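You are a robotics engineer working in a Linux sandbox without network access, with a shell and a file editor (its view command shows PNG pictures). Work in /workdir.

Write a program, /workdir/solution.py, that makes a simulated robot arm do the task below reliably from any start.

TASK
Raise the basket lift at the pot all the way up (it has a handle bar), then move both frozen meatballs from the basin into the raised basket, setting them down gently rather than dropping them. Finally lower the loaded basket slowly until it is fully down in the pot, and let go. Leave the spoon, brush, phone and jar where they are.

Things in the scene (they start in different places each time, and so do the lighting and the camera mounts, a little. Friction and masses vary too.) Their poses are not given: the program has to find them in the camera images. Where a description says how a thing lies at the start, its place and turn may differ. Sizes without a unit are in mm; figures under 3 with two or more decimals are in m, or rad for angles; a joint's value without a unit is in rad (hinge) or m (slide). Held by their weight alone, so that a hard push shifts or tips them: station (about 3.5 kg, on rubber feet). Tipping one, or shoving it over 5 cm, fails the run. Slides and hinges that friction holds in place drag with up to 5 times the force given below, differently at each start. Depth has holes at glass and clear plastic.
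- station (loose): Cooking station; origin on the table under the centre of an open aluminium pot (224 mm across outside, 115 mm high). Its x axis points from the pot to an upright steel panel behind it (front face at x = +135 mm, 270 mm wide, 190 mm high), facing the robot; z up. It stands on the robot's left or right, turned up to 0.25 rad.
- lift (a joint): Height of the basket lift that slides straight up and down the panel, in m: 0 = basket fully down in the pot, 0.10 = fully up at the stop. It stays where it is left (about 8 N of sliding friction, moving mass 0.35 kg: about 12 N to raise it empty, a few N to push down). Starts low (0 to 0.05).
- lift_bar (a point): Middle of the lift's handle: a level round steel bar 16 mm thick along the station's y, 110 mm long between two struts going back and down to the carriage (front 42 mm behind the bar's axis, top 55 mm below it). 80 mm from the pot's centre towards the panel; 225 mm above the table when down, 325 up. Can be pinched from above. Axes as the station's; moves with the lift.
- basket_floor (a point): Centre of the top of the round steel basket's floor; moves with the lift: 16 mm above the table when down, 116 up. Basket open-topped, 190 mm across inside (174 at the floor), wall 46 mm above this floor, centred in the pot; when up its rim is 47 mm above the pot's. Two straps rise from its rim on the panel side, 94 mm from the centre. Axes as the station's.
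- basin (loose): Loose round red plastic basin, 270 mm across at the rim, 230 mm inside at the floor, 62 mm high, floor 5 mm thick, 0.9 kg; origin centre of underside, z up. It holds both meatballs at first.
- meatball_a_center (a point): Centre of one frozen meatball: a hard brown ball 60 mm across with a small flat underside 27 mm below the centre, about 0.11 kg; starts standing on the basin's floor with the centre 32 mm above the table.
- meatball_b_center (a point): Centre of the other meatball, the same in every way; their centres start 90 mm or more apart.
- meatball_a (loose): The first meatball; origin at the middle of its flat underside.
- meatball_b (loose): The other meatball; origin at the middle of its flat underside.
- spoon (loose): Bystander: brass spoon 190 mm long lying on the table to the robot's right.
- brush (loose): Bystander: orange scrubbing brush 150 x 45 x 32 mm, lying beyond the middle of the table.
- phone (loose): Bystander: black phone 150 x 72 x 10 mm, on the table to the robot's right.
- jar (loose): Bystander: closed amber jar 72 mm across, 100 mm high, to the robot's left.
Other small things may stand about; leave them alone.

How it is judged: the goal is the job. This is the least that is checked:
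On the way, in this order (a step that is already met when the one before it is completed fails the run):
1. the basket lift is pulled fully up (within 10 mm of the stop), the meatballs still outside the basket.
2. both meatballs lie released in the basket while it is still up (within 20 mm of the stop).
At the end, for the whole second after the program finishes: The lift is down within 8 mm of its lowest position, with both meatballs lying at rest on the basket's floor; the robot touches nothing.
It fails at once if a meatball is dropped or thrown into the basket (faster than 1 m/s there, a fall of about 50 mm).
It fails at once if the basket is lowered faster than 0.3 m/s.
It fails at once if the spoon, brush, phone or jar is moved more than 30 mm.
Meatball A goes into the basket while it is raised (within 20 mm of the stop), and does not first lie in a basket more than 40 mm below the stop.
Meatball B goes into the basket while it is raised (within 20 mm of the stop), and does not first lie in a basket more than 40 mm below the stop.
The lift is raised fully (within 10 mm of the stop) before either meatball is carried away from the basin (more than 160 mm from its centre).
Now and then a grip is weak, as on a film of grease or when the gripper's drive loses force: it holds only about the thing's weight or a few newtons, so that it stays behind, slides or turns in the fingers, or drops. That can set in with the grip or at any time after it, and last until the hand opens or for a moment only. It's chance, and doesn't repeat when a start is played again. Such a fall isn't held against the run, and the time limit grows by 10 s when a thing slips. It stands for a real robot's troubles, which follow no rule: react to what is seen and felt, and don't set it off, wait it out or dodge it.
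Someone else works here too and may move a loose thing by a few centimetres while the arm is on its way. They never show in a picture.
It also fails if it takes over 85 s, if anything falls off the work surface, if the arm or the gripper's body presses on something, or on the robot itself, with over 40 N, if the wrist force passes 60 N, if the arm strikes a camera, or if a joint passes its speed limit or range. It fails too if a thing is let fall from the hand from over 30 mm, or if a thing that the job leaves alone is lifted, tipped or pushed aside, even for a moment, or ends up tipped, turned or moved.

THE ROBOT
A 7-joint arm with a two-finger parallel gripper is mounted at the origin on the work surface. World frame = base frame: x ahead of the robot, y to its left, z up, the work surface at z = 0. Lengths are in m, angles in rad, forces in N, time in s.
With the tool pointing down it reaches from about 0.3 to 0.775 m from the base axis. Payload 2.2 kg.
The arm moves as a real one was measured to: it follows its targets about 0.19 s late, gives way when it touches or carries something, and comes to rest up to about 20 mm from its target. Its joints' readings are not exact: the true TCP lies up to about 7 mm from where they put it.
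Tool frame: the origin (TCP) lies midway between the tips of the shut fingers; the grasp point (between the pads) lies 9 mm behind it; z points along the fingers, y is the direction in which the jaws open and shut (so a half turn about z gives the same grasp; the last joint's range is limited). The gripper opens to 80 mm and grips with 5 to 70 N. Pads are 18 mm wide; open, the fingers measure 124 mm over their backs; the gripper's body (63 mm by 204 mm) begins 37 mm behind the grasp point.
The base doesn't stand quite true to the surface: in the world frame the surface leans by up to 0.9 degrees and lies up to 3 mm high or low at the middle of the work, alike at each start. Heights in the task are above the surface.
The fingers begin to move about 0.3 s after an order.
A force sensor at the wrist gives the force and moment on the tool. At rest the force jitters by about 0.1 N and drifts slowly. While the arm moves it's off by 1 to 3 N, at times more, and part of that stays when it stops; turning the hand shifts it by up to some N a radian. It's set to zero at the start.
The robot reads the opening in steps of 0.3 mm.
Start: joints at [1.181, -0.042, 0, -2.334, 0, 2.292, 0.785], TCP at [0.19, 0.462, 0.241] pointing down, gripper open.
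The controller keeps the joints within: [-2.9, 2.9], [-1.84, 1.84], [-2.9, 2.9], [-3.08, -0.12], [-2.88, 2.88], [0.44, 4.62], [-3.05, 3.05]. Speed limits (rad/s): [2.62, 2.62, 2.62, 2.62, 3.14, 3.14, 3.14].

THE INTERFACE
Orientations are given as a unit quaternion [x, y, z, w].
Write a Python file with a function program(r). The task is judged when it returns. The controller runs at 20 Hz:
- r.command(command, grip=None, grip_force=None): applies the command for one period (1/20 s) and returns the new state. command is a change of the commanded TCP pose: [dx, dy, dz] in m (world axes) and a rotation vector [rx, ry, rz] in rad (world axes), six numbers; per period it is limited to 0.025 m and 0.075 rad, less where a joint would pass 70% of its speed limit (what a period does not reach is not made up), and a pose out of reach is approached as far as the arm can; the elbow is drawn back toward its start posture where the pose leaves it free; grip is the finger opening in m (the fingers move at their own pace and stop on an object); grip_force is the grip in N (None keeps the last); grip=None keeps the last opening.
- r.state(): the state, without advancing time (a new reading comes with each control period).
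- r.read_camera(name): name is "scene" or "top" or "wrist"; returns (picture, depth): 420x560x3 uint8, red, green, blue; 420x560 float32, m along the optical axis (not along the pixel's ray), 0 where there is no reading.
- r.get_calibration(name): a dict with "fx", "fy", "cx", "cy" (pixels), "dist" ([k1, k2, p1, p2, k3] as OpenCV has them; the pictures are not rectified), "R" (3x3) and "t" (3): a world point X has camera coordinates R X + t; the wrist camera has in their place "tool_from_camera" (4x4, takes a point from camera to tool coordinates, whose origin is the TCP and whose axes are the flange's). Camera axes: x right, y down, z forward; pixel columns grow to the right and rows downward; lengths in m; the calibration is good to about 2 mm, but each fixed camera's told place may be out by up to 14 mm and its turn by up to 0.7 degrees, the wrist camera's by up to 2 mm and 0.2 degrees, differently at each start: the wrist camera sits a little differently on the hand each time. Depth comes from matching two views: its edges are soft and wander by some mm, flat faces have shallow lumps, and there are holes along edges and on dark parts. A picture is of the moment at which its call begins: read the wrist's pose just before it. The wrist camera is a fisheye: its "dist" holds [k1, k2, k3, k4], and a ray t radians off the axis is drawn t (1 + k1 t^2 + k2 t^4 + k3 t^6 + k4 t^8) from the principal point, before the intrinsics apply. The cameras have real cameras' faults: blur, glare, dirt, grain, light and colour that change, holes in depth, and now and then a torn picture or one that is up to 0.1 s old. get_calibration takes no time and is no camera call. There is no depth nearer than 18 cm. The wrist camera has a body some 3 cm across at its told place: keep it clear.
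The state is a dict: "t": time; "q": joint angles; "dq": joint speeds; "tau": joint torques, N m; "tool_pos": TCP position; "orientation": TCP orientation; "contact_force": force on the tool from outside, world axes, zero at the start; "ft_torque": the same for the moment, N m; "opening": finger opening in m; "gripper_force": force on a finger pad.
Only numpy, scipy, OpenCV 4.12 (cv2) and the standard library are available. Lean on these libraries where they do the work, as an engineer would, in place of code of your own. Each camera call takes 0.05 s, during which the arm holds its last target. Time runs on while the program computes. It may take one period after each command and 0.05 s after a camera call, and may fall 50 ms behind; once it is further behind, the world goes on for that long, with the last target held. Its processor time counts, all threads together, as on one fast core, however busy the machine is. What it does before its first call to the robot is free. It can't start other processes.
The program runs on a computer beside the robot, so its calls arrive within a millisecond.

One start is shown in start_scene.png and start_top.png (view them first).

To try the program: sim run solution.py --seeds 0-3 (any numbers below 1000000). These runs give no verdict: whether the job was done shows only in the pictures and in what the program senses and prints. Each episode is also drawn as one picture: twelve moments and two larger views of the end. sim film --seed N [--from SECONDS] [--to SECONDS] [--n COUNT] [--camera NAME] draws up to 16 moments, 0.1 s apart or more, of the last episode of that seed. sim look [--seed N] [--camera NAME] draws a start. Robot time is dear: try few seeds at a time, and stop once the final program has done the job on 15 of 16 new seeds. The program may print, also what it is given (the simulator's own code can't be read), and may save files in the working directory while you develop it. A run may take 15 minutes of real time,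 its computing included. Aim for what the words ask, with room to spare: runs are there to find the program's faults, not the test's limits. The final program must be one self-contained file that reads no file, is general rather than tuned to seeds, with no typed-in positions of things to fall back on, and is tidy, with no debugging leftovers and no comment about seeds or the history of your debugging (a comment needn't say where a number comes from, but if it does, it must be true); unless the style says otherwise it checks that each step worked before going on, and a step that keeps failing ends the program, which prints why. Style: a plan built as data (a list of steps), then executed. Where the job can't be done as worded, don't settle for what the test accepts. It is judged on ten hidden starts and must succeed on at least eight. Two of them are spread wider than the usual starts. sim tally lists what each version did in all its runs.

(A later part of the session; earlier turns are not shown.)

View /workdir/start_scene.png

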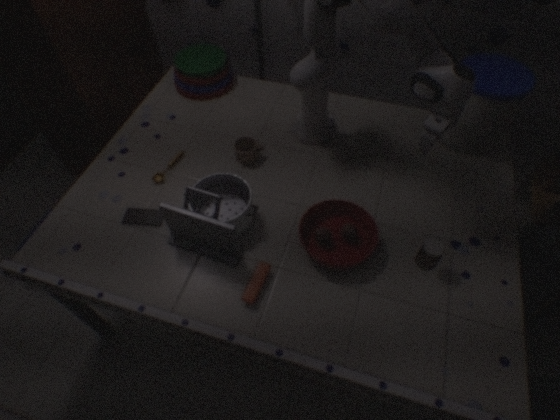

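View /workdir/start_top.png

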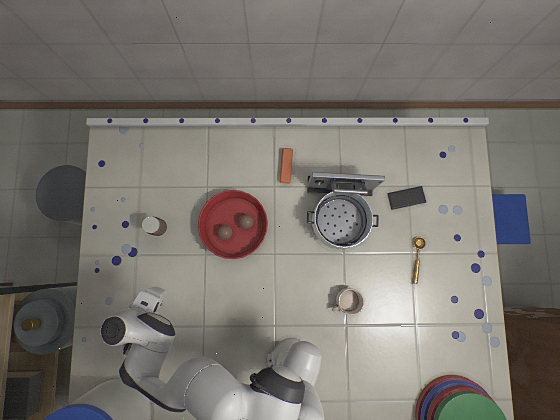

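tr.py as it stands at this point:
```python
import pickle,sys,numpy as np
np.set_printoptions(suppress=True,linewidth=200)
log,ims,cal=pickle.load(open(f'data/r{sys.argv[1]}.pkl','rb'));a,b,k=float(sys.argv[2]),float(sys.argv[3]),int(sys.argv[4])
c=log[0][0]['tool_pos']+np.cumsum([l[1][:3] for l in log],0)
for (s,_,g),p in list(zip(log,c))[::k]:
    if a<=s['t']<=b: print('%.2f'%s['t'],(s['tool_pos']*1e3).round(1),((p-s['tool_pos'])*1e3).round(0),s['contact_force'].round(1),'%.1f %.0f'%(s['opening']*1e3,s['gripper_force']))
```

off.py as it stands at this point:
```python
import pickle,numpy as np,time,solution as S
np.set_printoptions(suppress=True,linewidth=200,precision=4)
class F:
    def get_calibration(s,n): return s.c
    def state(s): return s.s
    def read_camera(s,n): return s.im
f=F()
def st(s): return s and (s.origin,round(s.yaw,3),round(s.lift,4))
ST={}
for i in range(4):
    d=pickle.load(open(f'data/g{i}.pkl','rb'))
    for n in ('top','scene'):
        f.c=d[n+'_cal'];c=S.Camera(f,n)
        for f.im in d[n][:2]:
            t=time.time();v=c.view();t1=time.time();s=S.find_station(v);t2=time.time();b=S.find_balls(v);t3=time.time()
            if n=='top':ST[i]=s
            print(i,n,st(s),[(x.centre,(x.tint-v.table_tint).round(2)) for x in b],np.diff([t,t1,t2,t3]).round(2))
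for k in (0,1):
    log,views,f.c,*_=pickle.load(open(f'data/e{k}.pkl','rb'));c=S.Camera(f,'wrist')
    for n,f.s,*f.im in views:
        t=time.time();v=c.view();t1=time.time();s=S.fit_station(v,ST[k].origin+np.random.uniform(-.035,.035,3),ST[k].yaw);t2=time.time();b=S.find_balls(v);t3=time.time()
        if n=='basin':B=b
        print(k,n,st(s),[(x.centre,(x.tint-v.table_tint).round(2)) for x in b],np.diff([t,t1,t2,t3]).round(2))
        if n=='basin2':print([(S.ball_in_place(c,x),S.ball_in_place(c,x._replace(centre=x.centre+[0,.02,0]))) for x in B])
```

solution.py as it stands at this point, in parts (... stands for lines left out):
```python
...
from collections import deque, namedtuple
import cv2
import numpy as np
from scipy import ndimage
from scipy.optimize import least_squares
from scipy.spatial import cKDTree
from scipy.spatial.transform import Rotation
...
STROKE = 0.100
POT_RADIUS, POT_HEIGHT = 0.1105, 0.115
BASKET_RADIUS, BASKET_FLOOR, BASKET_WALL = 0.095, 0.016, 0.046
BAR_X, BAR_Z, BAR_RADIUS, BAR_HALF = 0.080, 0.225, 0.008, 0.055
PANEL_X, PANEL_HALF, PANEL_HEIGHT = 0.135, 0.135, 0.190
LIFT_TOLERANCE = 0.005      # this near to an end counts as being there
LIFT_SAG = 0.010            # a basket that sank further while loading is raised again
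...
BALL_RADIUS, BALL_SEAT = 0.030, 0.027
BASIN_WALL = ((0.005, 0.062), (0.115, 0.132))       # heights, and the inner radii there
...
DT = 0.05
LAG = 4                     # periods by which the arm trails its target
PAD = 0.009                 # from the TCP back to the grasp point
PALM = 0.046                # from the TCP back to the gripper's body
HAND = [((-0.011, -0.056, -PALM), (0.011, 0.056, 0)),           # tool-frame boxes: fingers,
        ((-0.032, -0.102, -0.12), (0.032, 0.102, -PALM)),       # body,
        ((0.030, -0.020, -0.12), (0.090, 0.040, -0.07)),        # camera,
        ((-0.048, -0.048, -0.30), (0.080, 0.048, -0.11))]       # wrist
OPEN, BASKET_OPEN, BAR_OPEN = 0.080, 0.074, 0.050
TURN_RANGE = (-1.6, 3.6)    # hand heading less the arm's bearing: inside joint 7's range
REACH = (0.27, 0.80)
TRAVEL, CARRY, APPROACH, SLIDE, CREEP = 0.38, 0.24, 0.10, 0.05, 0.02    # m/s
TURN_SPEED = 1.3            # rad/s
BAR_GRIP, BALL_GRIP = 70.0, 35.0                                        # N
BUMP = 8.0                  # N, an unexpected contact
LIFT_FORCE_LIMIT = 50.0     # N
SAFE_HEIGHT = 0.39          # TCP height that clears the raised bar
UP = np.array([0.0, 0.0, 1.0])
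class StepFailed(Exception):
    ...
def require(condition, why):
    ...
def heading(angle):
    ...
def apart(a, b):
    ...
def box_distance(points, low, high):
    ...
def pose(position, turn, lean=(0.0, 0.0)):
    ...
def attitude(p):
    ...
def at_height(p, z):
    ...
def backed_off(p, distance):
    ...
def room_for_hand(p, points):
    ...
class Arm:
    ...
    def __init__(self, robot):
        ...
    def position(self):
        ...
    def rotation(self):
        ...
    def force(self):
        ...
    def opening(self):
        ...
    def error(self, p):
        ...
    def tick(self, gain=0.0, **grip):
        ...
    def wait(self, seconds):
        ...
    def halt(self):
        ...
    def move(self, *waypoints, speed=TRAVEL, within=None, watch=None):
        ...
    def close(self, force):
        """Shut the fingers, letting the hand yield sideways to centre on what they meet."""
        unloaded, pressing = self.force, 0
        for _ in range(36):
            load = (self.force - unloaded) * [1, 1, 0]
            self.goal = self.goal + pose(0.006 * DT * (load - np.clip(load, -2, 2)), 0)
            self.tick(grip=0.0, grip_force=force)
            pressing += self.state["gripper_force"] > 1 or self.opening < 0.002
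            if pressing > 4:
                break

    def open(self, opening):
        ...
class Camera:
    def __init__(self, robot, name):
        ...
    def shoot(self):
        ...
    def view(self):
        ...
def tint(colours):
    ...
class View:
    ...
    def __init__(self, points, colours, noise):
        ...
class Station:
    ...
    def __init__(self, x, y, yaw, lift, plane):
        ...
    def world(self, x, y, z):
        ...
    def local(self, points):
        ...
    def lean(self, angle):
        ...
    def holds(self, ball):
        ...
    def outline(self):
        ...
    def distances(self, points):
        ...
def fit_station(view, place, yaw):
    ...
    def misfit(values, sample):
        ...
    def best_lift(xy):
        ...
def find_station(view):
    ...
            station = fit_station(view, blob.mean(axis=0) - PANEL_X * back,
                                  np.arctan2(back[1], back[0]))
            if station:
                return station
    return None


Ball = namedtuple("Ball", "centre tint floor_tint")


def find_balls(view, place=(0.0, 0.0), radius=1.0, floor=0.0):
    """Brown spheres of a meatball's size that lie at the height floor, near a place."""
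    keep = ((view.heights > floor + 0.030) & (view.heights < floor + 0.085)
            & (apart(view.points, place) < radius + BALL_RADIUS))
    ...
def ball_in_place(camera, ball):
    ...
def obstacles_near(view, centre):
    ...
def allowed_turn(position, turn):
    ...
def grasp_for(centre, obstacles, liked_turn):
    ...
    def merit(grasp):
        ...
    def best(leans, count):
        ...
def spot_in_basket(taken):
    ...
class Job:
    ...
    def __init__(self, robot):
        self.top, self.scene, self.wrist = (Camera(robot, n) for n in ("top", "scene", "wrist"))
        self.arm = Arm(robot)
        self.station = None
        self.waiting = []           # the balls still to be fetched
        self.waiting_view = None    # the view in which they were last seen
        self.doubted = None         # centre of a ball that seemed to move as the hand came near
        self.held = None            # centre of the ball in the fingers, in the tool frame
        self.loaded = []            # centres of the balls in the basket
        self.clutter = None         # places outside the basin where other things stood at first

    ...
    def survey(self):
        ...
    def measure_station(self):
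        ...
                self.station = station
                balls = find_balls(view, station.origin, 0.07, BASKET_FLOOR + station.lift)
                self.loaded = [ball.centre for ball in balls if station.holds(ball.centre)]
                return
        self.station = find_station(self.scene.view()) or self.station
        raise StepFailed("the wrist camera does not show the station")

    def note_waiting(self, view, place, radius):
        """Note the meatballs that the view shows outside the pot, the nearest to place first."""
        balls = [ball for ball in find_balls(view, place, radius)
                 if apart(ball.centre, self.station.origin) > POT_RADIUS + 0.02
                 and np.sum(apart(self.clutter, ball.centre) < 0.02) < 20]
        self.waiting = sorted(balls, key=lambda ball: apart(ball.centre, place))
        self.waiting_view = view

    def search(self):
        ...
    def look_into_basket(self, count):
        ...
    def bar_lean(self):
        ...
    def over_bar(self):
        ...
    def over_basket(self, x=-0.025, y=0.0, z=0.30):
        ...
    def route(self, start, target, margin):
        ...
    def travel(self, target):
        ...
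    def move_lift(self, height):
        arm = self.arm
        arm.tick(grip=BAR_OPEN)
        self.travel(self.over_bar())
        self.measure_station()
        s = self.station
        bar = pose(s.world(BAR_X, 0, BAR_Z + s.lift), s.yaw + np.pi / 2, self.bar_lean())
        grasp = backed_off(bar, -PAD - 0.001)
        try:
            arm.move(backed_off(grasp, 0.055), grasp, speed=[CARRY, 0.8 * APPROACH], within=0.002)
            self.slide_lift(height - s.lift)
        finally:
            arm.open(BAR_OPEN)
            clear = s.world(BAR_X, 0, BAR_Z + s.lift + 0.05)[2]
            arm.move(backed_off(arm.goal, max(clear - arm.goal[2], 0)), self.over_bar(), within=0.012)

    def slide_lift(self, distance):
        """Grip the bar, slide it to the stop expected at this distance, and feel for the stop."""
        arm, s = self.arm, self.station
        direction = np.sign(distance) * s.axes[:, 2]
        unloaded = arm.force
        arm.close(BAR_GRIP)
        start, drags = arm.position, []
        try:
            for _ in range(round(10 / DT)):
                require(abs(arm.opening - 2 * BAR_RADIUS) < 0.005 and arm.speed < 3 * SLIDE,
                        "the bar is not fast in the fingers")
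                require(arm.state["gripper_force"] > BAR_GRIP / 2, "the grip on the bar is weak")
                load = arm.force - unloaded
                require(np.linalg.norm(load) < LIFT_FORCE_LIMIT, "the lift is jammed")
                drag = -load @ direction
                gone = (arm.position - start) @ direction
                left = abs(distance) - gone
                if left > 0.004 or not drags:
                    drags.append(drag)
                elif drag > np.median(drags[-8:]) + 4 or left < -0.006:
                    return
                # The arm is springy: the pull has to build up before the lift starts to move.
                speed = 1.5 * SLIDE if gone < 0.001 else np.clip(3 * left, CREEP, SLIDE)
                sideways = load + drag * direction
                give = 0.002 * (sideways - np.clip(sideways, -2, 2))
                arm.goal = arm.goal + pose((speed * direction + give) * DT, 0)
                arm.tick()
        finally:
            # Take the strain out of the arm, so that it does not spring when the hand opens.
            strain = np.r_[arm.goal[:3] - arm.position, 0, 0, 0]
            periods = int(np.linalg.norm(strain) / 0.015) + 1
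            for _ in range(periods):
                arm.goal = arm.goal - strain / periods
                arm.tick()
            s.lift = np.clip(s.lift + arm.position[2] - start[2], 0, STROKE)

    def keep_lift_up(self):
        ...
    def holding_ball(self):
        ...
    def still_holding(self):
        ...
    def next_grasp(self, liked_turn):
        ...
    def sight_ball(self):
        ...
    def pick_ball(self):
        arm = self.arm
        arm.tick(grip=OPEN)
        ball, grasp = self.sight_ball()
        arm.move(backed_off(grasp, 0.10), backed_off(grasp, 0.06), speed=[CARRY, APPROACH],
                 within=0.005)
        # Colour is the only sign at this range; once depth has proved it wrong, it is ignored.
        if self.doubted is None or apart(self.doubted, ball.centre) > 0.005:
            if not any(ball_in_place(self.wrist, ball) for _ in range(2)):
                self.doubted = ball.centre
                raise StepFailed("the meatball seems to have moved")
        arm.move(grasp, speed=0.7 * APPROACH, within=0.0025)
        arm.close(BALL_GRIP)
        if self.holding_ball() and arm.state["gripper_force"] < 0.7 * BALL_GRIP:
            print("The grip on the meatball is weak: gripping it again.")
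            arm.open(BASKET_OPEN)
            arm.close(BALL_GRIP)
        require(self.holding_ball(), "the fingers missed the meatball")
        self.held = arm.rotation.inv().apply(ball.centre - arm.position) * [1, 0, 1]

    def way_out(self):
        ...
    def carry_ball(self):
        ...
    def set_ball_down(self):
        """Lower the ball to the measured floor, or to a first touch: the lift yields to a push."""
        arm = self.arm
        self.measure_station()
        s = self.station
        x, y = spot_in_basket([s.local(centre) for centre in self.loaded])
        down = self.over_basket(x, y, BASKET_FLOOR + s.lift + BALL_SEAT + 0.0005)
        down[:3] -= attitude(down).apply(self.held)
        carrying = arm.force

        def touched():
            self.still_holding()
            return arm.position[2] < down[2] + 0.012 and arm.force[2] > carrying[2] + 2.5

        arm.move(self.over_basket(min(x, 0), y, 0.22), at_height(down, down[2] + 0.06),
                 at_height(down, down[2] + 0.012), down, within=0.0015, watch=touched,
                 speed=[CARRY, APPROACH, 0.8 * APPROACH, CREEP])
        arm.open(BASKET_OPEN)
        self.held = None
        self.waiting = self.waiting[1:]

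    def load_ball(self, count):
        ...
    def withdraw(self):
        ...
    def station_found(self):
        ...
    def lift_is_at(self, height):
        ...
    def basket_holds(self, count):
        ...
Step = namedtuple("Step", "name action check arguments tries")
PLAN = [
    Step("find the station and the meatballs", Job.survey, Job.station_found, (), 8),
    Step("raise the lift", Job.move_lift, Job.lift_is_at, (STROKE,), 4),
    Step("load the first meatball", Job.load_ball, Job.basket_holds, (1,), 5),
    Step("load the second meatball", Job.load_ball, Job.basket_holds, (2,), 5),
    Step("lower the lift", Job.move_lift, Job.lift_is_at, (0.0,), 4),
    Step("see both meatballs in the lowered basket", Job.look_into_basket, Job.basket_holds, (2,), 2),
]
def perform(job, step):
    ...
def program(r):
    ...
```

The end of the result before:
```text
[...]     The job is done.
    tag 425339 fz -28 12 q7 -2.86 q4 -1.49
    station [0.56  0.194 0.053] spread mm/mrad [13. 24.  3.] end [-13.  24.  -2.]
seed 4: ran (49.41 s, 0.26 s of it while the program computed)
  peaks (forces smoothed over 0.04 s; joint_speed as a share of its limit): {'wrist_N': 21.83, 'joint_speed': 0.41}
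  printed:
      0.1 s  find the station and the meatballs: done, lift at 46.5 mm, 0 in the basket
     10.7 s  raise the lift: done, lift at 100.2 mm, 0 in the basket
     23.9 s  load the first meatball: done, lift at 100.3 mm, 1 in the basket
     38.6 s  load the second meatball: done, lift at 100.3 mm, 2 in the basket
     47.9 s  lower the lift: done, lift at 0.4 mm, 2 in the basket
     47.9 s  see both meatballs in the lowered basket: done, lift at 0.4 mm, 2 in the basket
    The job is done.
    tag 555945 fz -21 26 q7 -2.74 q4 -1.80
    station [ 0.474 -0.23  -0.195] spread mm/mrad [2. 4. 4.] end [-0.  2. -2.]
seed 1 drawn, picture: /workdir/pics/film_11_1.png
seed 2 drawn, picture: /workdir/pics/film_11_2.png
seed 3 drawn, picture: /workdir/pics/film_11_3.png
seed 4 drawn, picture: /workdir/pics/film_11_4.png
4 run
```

```bash
cd /workdir; python3 tr.py 425339 2.4 8 2; cat > pk.py <<'E'
import pickle,sys,numpy as np
for t in sys.argv[1:]:
    log,*_=pickle.load(open(f'data/r{t}.pkl','rb'));print(t)
    F=np.array([l[0]['contact_force'] for l in log]);d=np.linalg.norm(np.diff(F,axis=0),axis=1)
    for i in np.where(d>7.5)[0]:
        s=log[i+1][0];print('  %.2f'%s['t'],(s['tool_pos']*1e3).round(),F[i+1].round(1),round(s['opening']*1e3,1))
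E
python3 pk.py 747144 284902 425339 555945; python3 tr.py 555945 42 47 2
```

View /workdir/pics/film_11_4.png

```text
2.52 [558.6 172.  382.2] [ 3. -1.  4.] [-0.5 -0.3 -0.2] 50.0 0
2.62 [558.8 171.2 382.4] [11.  3. -4.] [-0.3 -0.1 -0.4] 50.0 0
2.72 [560.3 171.3 381.7] [ 24.   9. -18.] [-0.5 -0.1  0.1] 50.0 0
2.82 [564.6 173.4 377. ] [ 36.  13. -29.] [-0.9 -0.3  0.8] 50.0 0
2.92 [573.3 177.7 366.9] [ 44.  15. -35.] [-1.4 -0.2 -0.5] 50.0 0
3.02 [587.  183.8 351.9] [ 45.  15. -35.] [-1.  -0.9  0.1] 50.0 0
3.12 [603.  190.4 334. ] [ 37.  11. -29.] [-2.5  1.  -0.4] 50.0 0
3.22 [617.4 195.9 315.6] [ 24.   6. -19.] [ 0.4 -1.5  0. ] 50.0 0
3.32 [627.4 199.2 299.4] [ 15.   3. -11.] [ 1.8 -1.  -0.3] 50.0 0
3.42 [633.1 200.6 287.7] [11.  2. -6.] [-0.2  0.6 -0.5] 50.0 0
3.52 [636.3 201.  280.4] [ 9.  2. -5.] [-0.4  0.3 -0.3] 50.0 0
3.62 [638.6 201.1 276. ] [ 7.  1. -8.] [-0.1 -0.1 -0.5] 50.0 0
3.72 [640.8 201.4 272.4] [  5.   1. -11.] [ 0.  -0.4  0.4] 50.0 0
3.82 [642.8 201.9 267.9] [  2.   1. -10.] [1.3 0.3 0.5] 50.0 0
3.92 [643.4 202.3 262.8] [ 1. -0. -6.] [-2.1  0.2  3.7] 50.0 2
4.02 [643.  202.7 259.9] [ 0. -1. -5.] [ 0.2 -0.5  0.1] 50.0 0
4.12 [642.8 202.9 257.4] [-1. -2. -4.] [ 0.1 -0.3  0.1] 50.0 0
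4.22 [642.4 202.8 254.9] [-1. -2. -3.] [ 0.8  0.  -0.1] 50.0 0
4.32 [641.9 202.7 252.7] [-2. -2. -1.] [ 0.2 -0.3 -0.2] 50.0 0
4.42 [641.4 202.5 251. ] [-2. -3.  1.] [-0.2  0.1 -0.1] 50.0 0
4.52 [641.1 202.4 249.8] [-3. -3.  3.] [-0.5  0.2 -0.4] 50.0 0
4.62 [640.9 202.4 249.3] [-3. -3.  4.] [-0.3 -0.2 -0.1] 50.0 0
4.72 [640.9 202.4 249.1] [-4. -4.  6.] [-0.3  0.2 -0.1] 50.0 0
4.82 [640.9 202.3 249. ] [-4. -4.  7.] [-0.4  0.2 -0.1] 50.0 0
4.92 [641.  202.1 249.3] [-5. -4.  8.] [-0.4  0.2 -0.5] 50.0 0
5.02 [641.2 201.9 250.2] [-6. -4.  8.] [-0.   0.  -0.5] 50.0 0
5.12 [641.2 201.7 251.4] [-6. -4.  7.] [ 0.4 -0.3 -0.1] 50.0 0
5.22 [640.8 201.5 252.5] [-6. -4.  6.] [-0.3 -0.3 -0.4] 50.0 0
5.32 [640.4 201.3 253.3] [-5. -4.  5.] [-0.  -0.3  0. ] 50.0 0
5.42 [640.1 201.2 253.6] [-5. -4.  5.] [-0.1  0.  -0.2] 50.0 0
5.52 [639.9 201.2 253.7] [-5. -4.  5.] [-0.1  0.4 -0.3] 43.9 0
5.62 [635.8 201.  253.5] [-1. -4.  5.] [-9.4 -1.9  2.9] 34.5 5
5.72 [631.  200.8 253.6] [-0. -4.  5.] [-12.3  -1.5   4.4] 24.6 6
5.82 [626.2 200.6 253.7] [-2. -4.  6.] [-1.7 -0.1 -7.4] 14.9 69
5.92 [626.  200.6 253.6] [-1. -4.  6.] [-1.6  0.  -0.3] 14.9 70
6.02 [626.1 200.6 253.6] [-1. -3.  6.] [-1.3  0.2 -0.5] 14.9 70
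6.12 [626.  200.6 253.6] [-1. -4.  6.] [-1.5 -0.  -0.2] 14.9 70
6.22 [626.8 200.6 253.9] [-2. -3.  5.] [-0.7 -0.1 -0.1] 21.0 0
6.32 [627.6 200.3 254.1] [-3. -3.  5.] [-0.2  0.1 -0.2] 30.4 0
6.42 [627.9 200.1 254.2] [-3. -3.  5.] [ 0.   0.1 -0.4] 40.3 0
6.52 [628.  200.  254.2] [-3. -3.  6.] [-0.3 -0.1 -0.1] 48.3 0
6.62 [628.  200.  254.2] [-3. -3. 16.] [ 0.   0.2 -0.1] 49.7 0
6.72 [628.2 199.9 255.9] [-6. -3. 41.] [-0.2  0.3 -1.4] 50.0 0
6.82 [629.1 200.2 264.5] [-18.  -8.  65.] [ 0.2 -0.3 -2.4] 50.0 0
6.92 [626.6 199.8 285.2] [-38. -14.  72.] [ 2.9 -0.2 -1.4] 50.0 0
7.02 [617.7 196.8 316.1] [-50. -18.  64.] [ 2.9 -0.8 -0.4] 50.0 0
7.12 [603.1 191.9 351.2] [-46. -16.  40.] [ 2.6  1.6 -1. ] 50.0 0
7.22 [585.7 186.  380.9] [-31. -11.  12.] [-0.5 -0.5  0.6] 50.0 0
7.32 [571.5 181.4 398.1] [-21.  -8.  -7.] [-1.6 -0.8  2. ] 50.0 0
7.42 [562.2 178.8 401.7] [-14.  -6. -14.] [-0.7  0.1  0.6] 50.0 0
7.52 [555.9 177.2 396.4] [ -8.  -4. -11.] [ 0.7  0.1 -1. ] 50.0 0
7.62 [551.9 176.2 389. ] [-4. -3. -3.] [-0.3  0.  -1. ] 50.0 0
7.72 [549.8 175.6 384.8] [-2. -3.  1.] [-0.5 -0.6 -0.6] 50.0 0
7.82 [549.3 175.4 383.7] [-1. -2.  2.] [-0.1 -0.1 -0.2] 50.0 0
7.97 [549.4 175.3 383.8] [-0. -2.  2.] [ 0.   0.1 -0.2] 50.0 0
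747144
  8.50 [660. 235. 316.] [-2.6  0.1  2.3] 14.9
  41.65 [660. 234. 317.] [-6.2 -1.6  3.6] 14.9
284902
  9.31 [ 577. -319.  322.] [ 0.4  0.1 -1.1] 14.9
  50.11 [ 595. -329.  222.] [-2.8  1.7 11.8] 14.9
425339
  5.57 [638. 201. 254.] [-9.6 -2.6  4.7] 39.2
  5.82 [626. 201. 254.] [-1.7 -0.1 -7.4] 14.9
  5.87 [626. 201. 254.] [-2.3 -0.   0.5] 14.9
  10.42 [626. 223. 254.] [-7.6 -3.7 -4.8] 14.9
  10.47 [626. 223. 254.] [-8.1 -2.6  2.6] 14.6
  12.62 [625. 223. 322.] [  1.5  -1.6 -27.7] 14.9
555945
  8.82 [ 552. -240.  321.] [ 0.4  0.4 -0.8] 14.9
  45.82 [ 553. -241.  219.] [-3.5  3.4 26.2] 14.6
  45.87 [ 553. -241.  219.] [-3.8  2.4 12.2] 14.6
42.02 [ 553.7 -241.6  340.6] [  2.  -1. -13.] [-0.1  0.2  1. ] 50.0 0
42.12 [ 554.7 -241.3  333.8] [ 0. -1. -8.] [ 0.5 -1.1 -0.1] 50.0 0
42.22 [ 555.1 -240.8  328. ] [-0. -1. -4.] [ 0.3 -0.2 -0.4] 50.0 0
42.32 [ 554.9 -240.5  324.7] [-1. -1. -2.] [0.5 0.2 0. ] 50.0 0
42.42 [ 554.6 -240.4  323.1] [-1. -1. -1.] [0.  0.1 0.1] 50.0 0
42.52 [ 554.3 -240.5  322. ] [-2. -1. -1.] [ 0.6 -0.1 -0.1] 50.0 0
42.62 [ 553.9 -240.7  321. ] [-2. -1.  0.] [ 0.1 -0.4  0.2] 50.0 0
42.72 [ 553.6 -240.8  320.4] [-1. -0.  1.] [ 0.8 -0.3  0.1] 50.0 0
42.82 [ 553.5 -240.9  320. ] [-1. -0.  1.] [ 0.3 -0.2  0.2] 50.0 0
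42.92 [ 553.5 -240.9  320. ] [-1. -0.  1.] [ 0.4 -0.   0.1] 47.7 0
43.02 [ 553.5 -240.9  320. ] [-1. -0.  1.] [ 0.4 -0.2  0.2] 39.2 0
43.12 [ 553.5 -240.9  320. ] [-1. -0.  1.] [ 0.4 -0.1  0.2] 29.3 0
43.22 [ 553.5 -240.9  320. ] [-1. -0.  1.] [ 0.2 -0.3  0. ] 19.3 0
43.32 [ 552.1 -240.6  319.7] [ 0. -1.  2.] [-0.6 -0.4  0.1] 14.9 70
43.42 [ 552.2 -240.6  319.7] [-0. -1.  2.] [-0.5  0.2  1. ] 14.9 70
43.52 [ 552.1 -240.7  319.7] [-0. -1. -2.] [-0.5  0.5  1.2] 14.9 70
43.62 [ 552.2 -240.6  319.6] [ -0.  -1. -10.] [-1.5  1.   3.5] 14.9 70
43.72 [ 552.2 -240.7  319.3] [ -0.  -1. -17.] [-2.5  2.   6.8] 14.9 70
43.82 [ 552.2 -240.7  317. ] [ -0.  -1. -21.] [-0.9  1.7  6.7] 14.9 70
43.92 [ 552.2 -240.7  312.8] [ -0.  -1. -21.] [0.4 0.7 5.7] 14.9 70
44.02 [ 552.3 -240.8  308.4] [ -1.  -1. -22.] [0.7 0.1 6.8] 14.9 70
44.12 [ 552.3 -240.8  303.7] [ -1.  -1. -22.] [1.4 0.1 7.4] 14.9 70
44.22 [ 552.3 -240.8  298.8] [ -1.  -1. -23.] [ 0.4 -0.3  6.1] 14.9 70
44.32 [ 552.4 -240.9  293.7] [ -1.  -2. -22.] [-0.5  0.6  5.7] 14.9 70
44.42 [ 552.4 -240.9  288.6] [ -1.  -2. -22.] [0.2 0.7 6.3] 14.9 70
44.52 [ 552.4 -240.9  283.5] [ -1.  -2. -22.] [0.2 0.1 6.9] 14.9 70
44.62 [ 552.4 -241.   278.4] [ -1.  -2. -22.] [0.5 0.6 6.2] 14.9 70
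44.72 [ 552.4 -241.   273.4] [ -1.  -2. -22.] [0.2 0.5 6.1] 14.9 70
44.82 [ 552.5 -241.   268.4] [ -1.  -2. -22.] [-0.   1.1  6.1] 14.9 70
44.92 [ 552.5 -241.   263.4] [ -1.  -2. -22.] [0.3 1.2 6.8] 14.9 70
45.02 [ 552.5 -241.1  258.4] [ -1.  -2. -22.] [-0.1  0.8  6.8] 14.9 70
45.12 [ 552.5 -241.1  253.4] [ -1.  -2. -22.] [0.5 1.2 6.2] 14.9 70
45.22 [ 552.5 -241.1  248.4] [ -1.  -2. -22.] [-0.   1.   6.9] 14.9 70
45.32 [ 552.5 -241.2  243.3] [ -1.  -2. -22.] [0.5 0.8 7.6] 14.9 70
45.42 [ 552.6 -241.2  238.3] [ -1.  -2. -22.] [0.3 0.9 6.6] 14.9 70
45.52 [ 552.6 -241.2  233.3] [ -1.  -2. -22.] [0.3 1.1 6.6] 14.9 70
45.62 [ 552.6 -241.3  228.2] [ -1.  -2. -21.] [0.4 1.3 6.3] 14.9 70
45.72 [ 552.6 -241.3  223.4] [ -1.  -2. -18.] [0.1 1.2 6.7] 14.9 70
45.82 [ 552.6 -241.3  219.5] [ -1.  -2. -16.] [-3.5  3.4 26.2] 14.6 70
45.92 [ 552.7 -241.4  219.5] [-0. -1.  0.] [-3.5  2.2 11.2] 14.6 70
46.02 [ 552.8 -241.3  219.7] [-0. -1. -0.] [-2.9  1.1  5.1] 14.6 70
46.12 [ 552.8 -241.3  219.7] [-0. -1. -0.] [-2.5  1.3  5. ] 14.6 70
46.22 [ 552.8 -241.3  219.7] [-0. -1. -0.] [-2.5  1.2  5.2] 14.6 70
46.32 [ 552.7 -241.4  219.6] [-0. -1.  0.] [ 0.1 -0.3  0. ] 21.0 0
46.42 [ 552.5 -241.7  219.5] [ 0. -1.  0.] [ 0.2 -0.1  0.2] 30.4 0
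46.52 [ 552.5 -241.8  219.5] [ 0. -1.  0.] [ 0.2 -0.1 -0.1] 40.3 0
46.62 [ 552.5 -241.9  219.5] [ 0. -1.  1.] [ 0.2 -0.1  0.1] 48.3 0
46.72 [ 552.5 -241.8  219.5] [ 0. -1. 11.] [0.1 0.2 0.1] 49.7 0
46.82 [ 552.7 -241.8  219.8] [-2. -1. 38.] [ 0.1  0.6 -1.1] 50.0 0
46.92 [ 554.2 -242.6  225.9] [-16.  -0.  63.] [ 0.5  1.7 -3.5] 50.0 0
```

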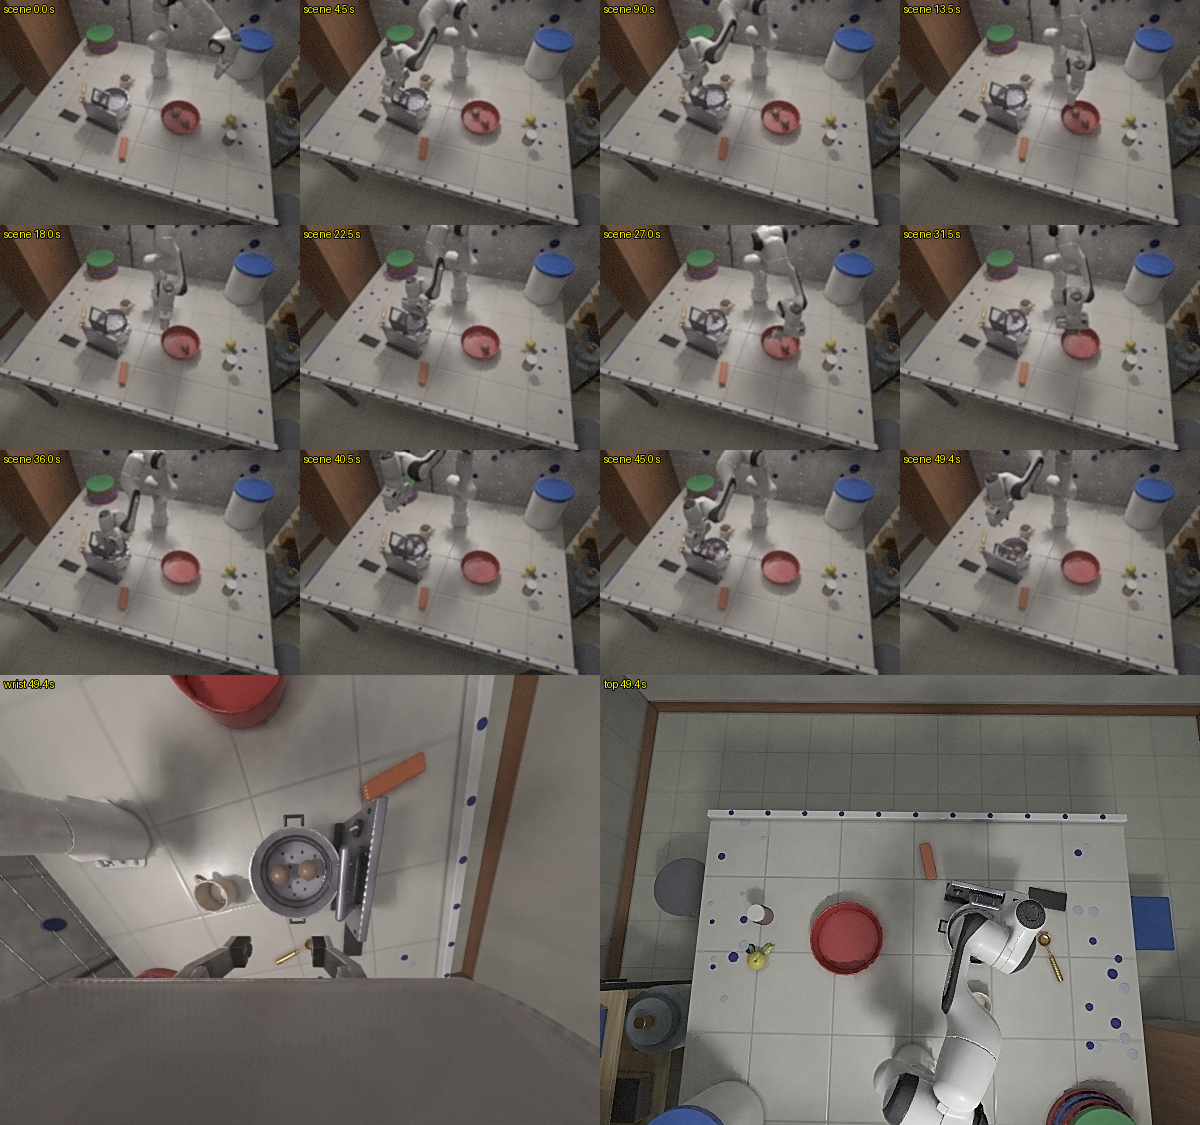

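```bash
cd /workdir; cat > ed.py <<'E'
s=open('solution.py').read()
def between(a,b,new):
    global s
    i=s.index(a); j=s.index(b,i); s=s[:i]+new+s[j:]; open('solution.py','w').write(s)
def rep(a,b):
    global s
    assert s.count(a)==1,a; s=s.replace(a,b); open('solution.py','w').write(s)
E
python3 - <<'E'
from ed import *
rep("0.080, 0.074, 0.050","0.080, 0.074, 0.060")
rep("np.clip(3 * left, CREEP, SLIDE)","np.clip(2 * left, 0.7 * CREEP, SLIDE)")
rep('''        unloaded, pressing = self.force, 0
''','''        unloaded, wide, recent = self.force, self.opening, deque(maxlen=5)
''')
rep('''            pressing += self.state["gripper_force"] > 1 or self.opening < 0.002
            if pressing > 4:
''','''            recent.append(self.opening)
            if self.opening < wide - 0.003 and np.ptp(recent) < 0.0015:
''')
rep('''Ball = namedtuple(''','''def panel_place(view, station):
    """Where a view from behind shows the panel, in the station's frame; NaN if it is hidden."""
    x, y, _ = station.local(view.points).T
    panel = (np.abs(x - 0.16) < 0.06) & (np.abs(y) < 0.2) & (np.abs(view.heights - 0.145) < 0.025)
    if panel.sum() < 100:
        return np.full(3, np.nan)
    back = np.median(x[panel])
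    return np.array([back, np.percentile(y[panel & (x > back - 0.01)], [3, 97]).mean(), 0])


Ball = namedtuple(''')
rep('''        self.waiting = []           # the balls''','''        self.panel = None           # where the scene camera saw the panel before an approach
        self.waiting = []           # the balls''')
rep('''    def note_waiting(''','''    def sight_station(self):
        """Measure the station for an approach, during which it is too near for wrist depth."""
        before, view = self.station, self.scene.view()
        self.measure_station()
        self.panel = panel_place(view, self.station)

    def station_has_stayed(self):
        for _ in range(2):
            shift = panel_place(self.scene.view(), self.station) - self.panel
            if not np.linalg.norm(shift) > 0.007:
                return
        self.station.origin = self.station.world(*shift)
        raise StepFailed(f"the station was moved by {1000 * np.linalg.norm(shift):.0f} mm")

    def note_waiting('''.replace("before, view = self.station, self.scene.view()","view = self.scene.view()"))
rep('''        self.travel(self.over_bar())
        self.measure_station()''','''        self.travel(self.over_bar())
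        self.sight_station()''')
rep('''            arm.move(backed_off(grasp, 0.055), grasp, speed=[CARRY, 0.8 * APPROACH], within=0.002)
''','''            arm.move(backed_off(grasp, 0.06), backed_off(grasp, 0.035), speed=[CARRY, APPROACH])
            self.station_has_stayed()
            arm.move(grasp, speed=0.7 * APPROACH, within=0.0025)
''')
rep('''        arm = self.arm
        self.measure_station()
        s = self.station
        x, y =''','''        arm = self.arm
        self.sight_station()
        s = self.station
        x, y =''')
between('''        arm.move(self.over_basket(min(x, 0), y, 0.22), at_height''','''        arm.open(BASKET_OPEN)
        self.held = None
        self.waiting = self''','''        arm.move(self.over_basket(min(x, 0.01), y, 0.21), speed=CARRY, watch=self.still_holding)
        self.station_has_stayed()
        arm.move(at_height(down, down[2] + 0.05), at_height(down, down[2] + 0.012), down,
                 speed=[0.8 * APPROACH, 0.8 * APPROACH, CREEP], within=0.0015, watch=touched)
''')
E
python3 - <<'E'
exec(open('off.py').read().split('ST={}')[0])
for i in range(4):
    d=pickle.load(open(f'data/g{i}.pkl','rb'));f.c=d['top_cal'];f.im=d['top'][0];s=S.find_station(S.Camera(f,'top').view())
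    f.c=d['scene_cal'];c=S.Camera(f,'scene')
    print([S.panel_place(c.view(),s) for f.im in d['scene']])
E
cat solution.py wrap.txt > dev.py; sim run dev.py --seeds 3,5,6,7 || sim run dev.py --seeds 5-8
```

```text
[array([0.1404, 0.0087, 0.    ]), array([0.1403, 0.0074, 0.    ]), array([0.1414, 0.0074, 0.    ])]
[array([ 0.1689, -0.0251,  0.    ]), array([ 0.1692, -0.0228,  0.    ]), array([ 0.1688, -0.0241,  0.    ])]
[array([0.1335, 0.0115, 0.    ]), array([0.1345, 0.01  , 0.    ]), array([0.1343, 0.0107, 0.    ])]
[array([0.1556, 0.0121, 0.    ]), array([0.1558, 0.0125, 0.    ]), array([0.1556, 0.0126, 0.    ])]
seed 3: ran (55.42 s, 0.27 s of it while the program computed)
  peaks (forces smoothed over 0.04 s; joint_speed as a share of its limit): {'wrist_N': 21.16, 'joint_speed': 0.39}; upsets: ['station was moved 25 mm at 3.4 s']
  printed:
      0.1 s  find the station and the meatballs: done, lift at 33.5 mm, 0 in the basket
      5.0 s  raise the lift: try 1 failed, the station was moved by 22 mm
     13.2 s  raise the lift: done, lift at 100.3 mm, 0 in the basket
     27.5 s  load the first meatball: done, lift at 100.4 mm, 1 in the basket
     42.3 s  load the second meatball: done, lift at 100.5 mm, 2 in the basket
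     53.9 s  lower the lift: done, lift at 0.5 mm, 2 in the basket
     53.9 s  see both meatballs in the lowered basket: done, lift at 0.5 mm, 2 in the basket
    The job is done.
    tag 425339 fz -21 12 q7 -2.85 q4 -1.50
    station [0.56  0.194 0.052] spread mm/mrad [13. 23.  4.] end [-12.  23.  -2.]
seed 5: ran (53.64 s, 0.29 s of it while the program computed)
  peaks (forces smoothed over 0.04 s; joint_speed as a share of its limit): {'wrist_N': 21.03, 'joint_speed': 0.62}
  printed:
      0.1 s  find the station and the meatballs: done, lift at 25.8 mm, 0 in the basket
     10.3 s  raise the lift: done, lift at 100.3 mm, 0 in the basket
     25.3 s  load the first meatball: done, lift at 100.4 mm, 1 in the basket
     41.9 s  load the second meatball: done, lift at 100.3 mm, 2 in the basket
     52.1 s  lower the lift: done, lift at 0.5 mm, 2 in the basket
     52.1 s  see both meatballs in the lowered basket: done, lift at 0.3 mm, 2 in the basket
    The job is done.
    tag 489604 fz -21 13 q7 -2.79 q4 -1.47
    station [ 0.419  0.165 -0.1  ] spread mm/mrad [4. 4. 6.] end [-0.  1.  0.]
seed 6: ran (55.16 s, 0.26 s of it while the program computed)
  peaks (forces smoothed over 0.04 s; joint_speed as a share of its limit): {'wrist_N': 21.31, 'joint_speed': 0.41}
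  printed:
      0.1 s  find the station and the meatballs: done, lift at 10.3 mm, 0 in the basket
     12.5 s  raise the lift: done, lift at 100.3 mm, 0 in the basket
     26.7 s  load the first meatball: done, lift at 100.6 mm, 1 in the basket
     41.8 s  load the second meatball: done, lift at 100.5 mm, 2 in the basket
     53.7 s  lower the lift: done, lift at 0.4 mm, 2 in the basket
     53.7 s  see both meatballs in the lowered basket: done, lift at 0.5 mm, 2 in the basket
    The job is done.
    tag 210421 fz -21 12 q7 -2.65 q4 -1.51
    station [ 0.605 -0.155 -0.049] spread mm/mrad [1. 5. 3.] end [ 0.  0. -2.]
seed 7: ran (51.33 s, 0.28 s of it while the program computed)
  peaks (forces smoothed over 0.04 s; joint_speed as a share of its limit): {'wrist_N': 21.24, 'joint_speed': 0.48}
  printed:
      0.1 s  find the station and the meatballs: done, lift at 40.0 mm, 0 in the basket
     11.4 s  raise the lift: done, lift at 100.7 mm, 0 in the basket
     24.8 s  load the first meatball: done, lift at 100.7 mm, 1 in the basket
     39.6 s  load the second meatball: done, lift at 100.7 mm, 2 in the basket
     49.8 s  lower the lift: done, lift at 0.5 mm, 2 in the basket
     49.8 s  see both meatballs in the lowered basket: done, lift at 0.7 mm, 2 in the basket
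    The job is done.
    tag 424223 fz -21 12 q7 -2.44 q4 -1.49
    station [ 0.583  0.288 -0.124] spread mm/mrad [1. 4. 8.] end [ 0.  2. -1.]
seed 3 drawn, picture: /workdir/pics/film_15_3.png
seed 5 drawn, picture: /workdir/pics/film_15_5.png
seed 6 drawn, picture: /workdir/pics/film_15_6.png
seed 7 drawn, picture: /workdir/pics/film_15_7.png
4 run
```

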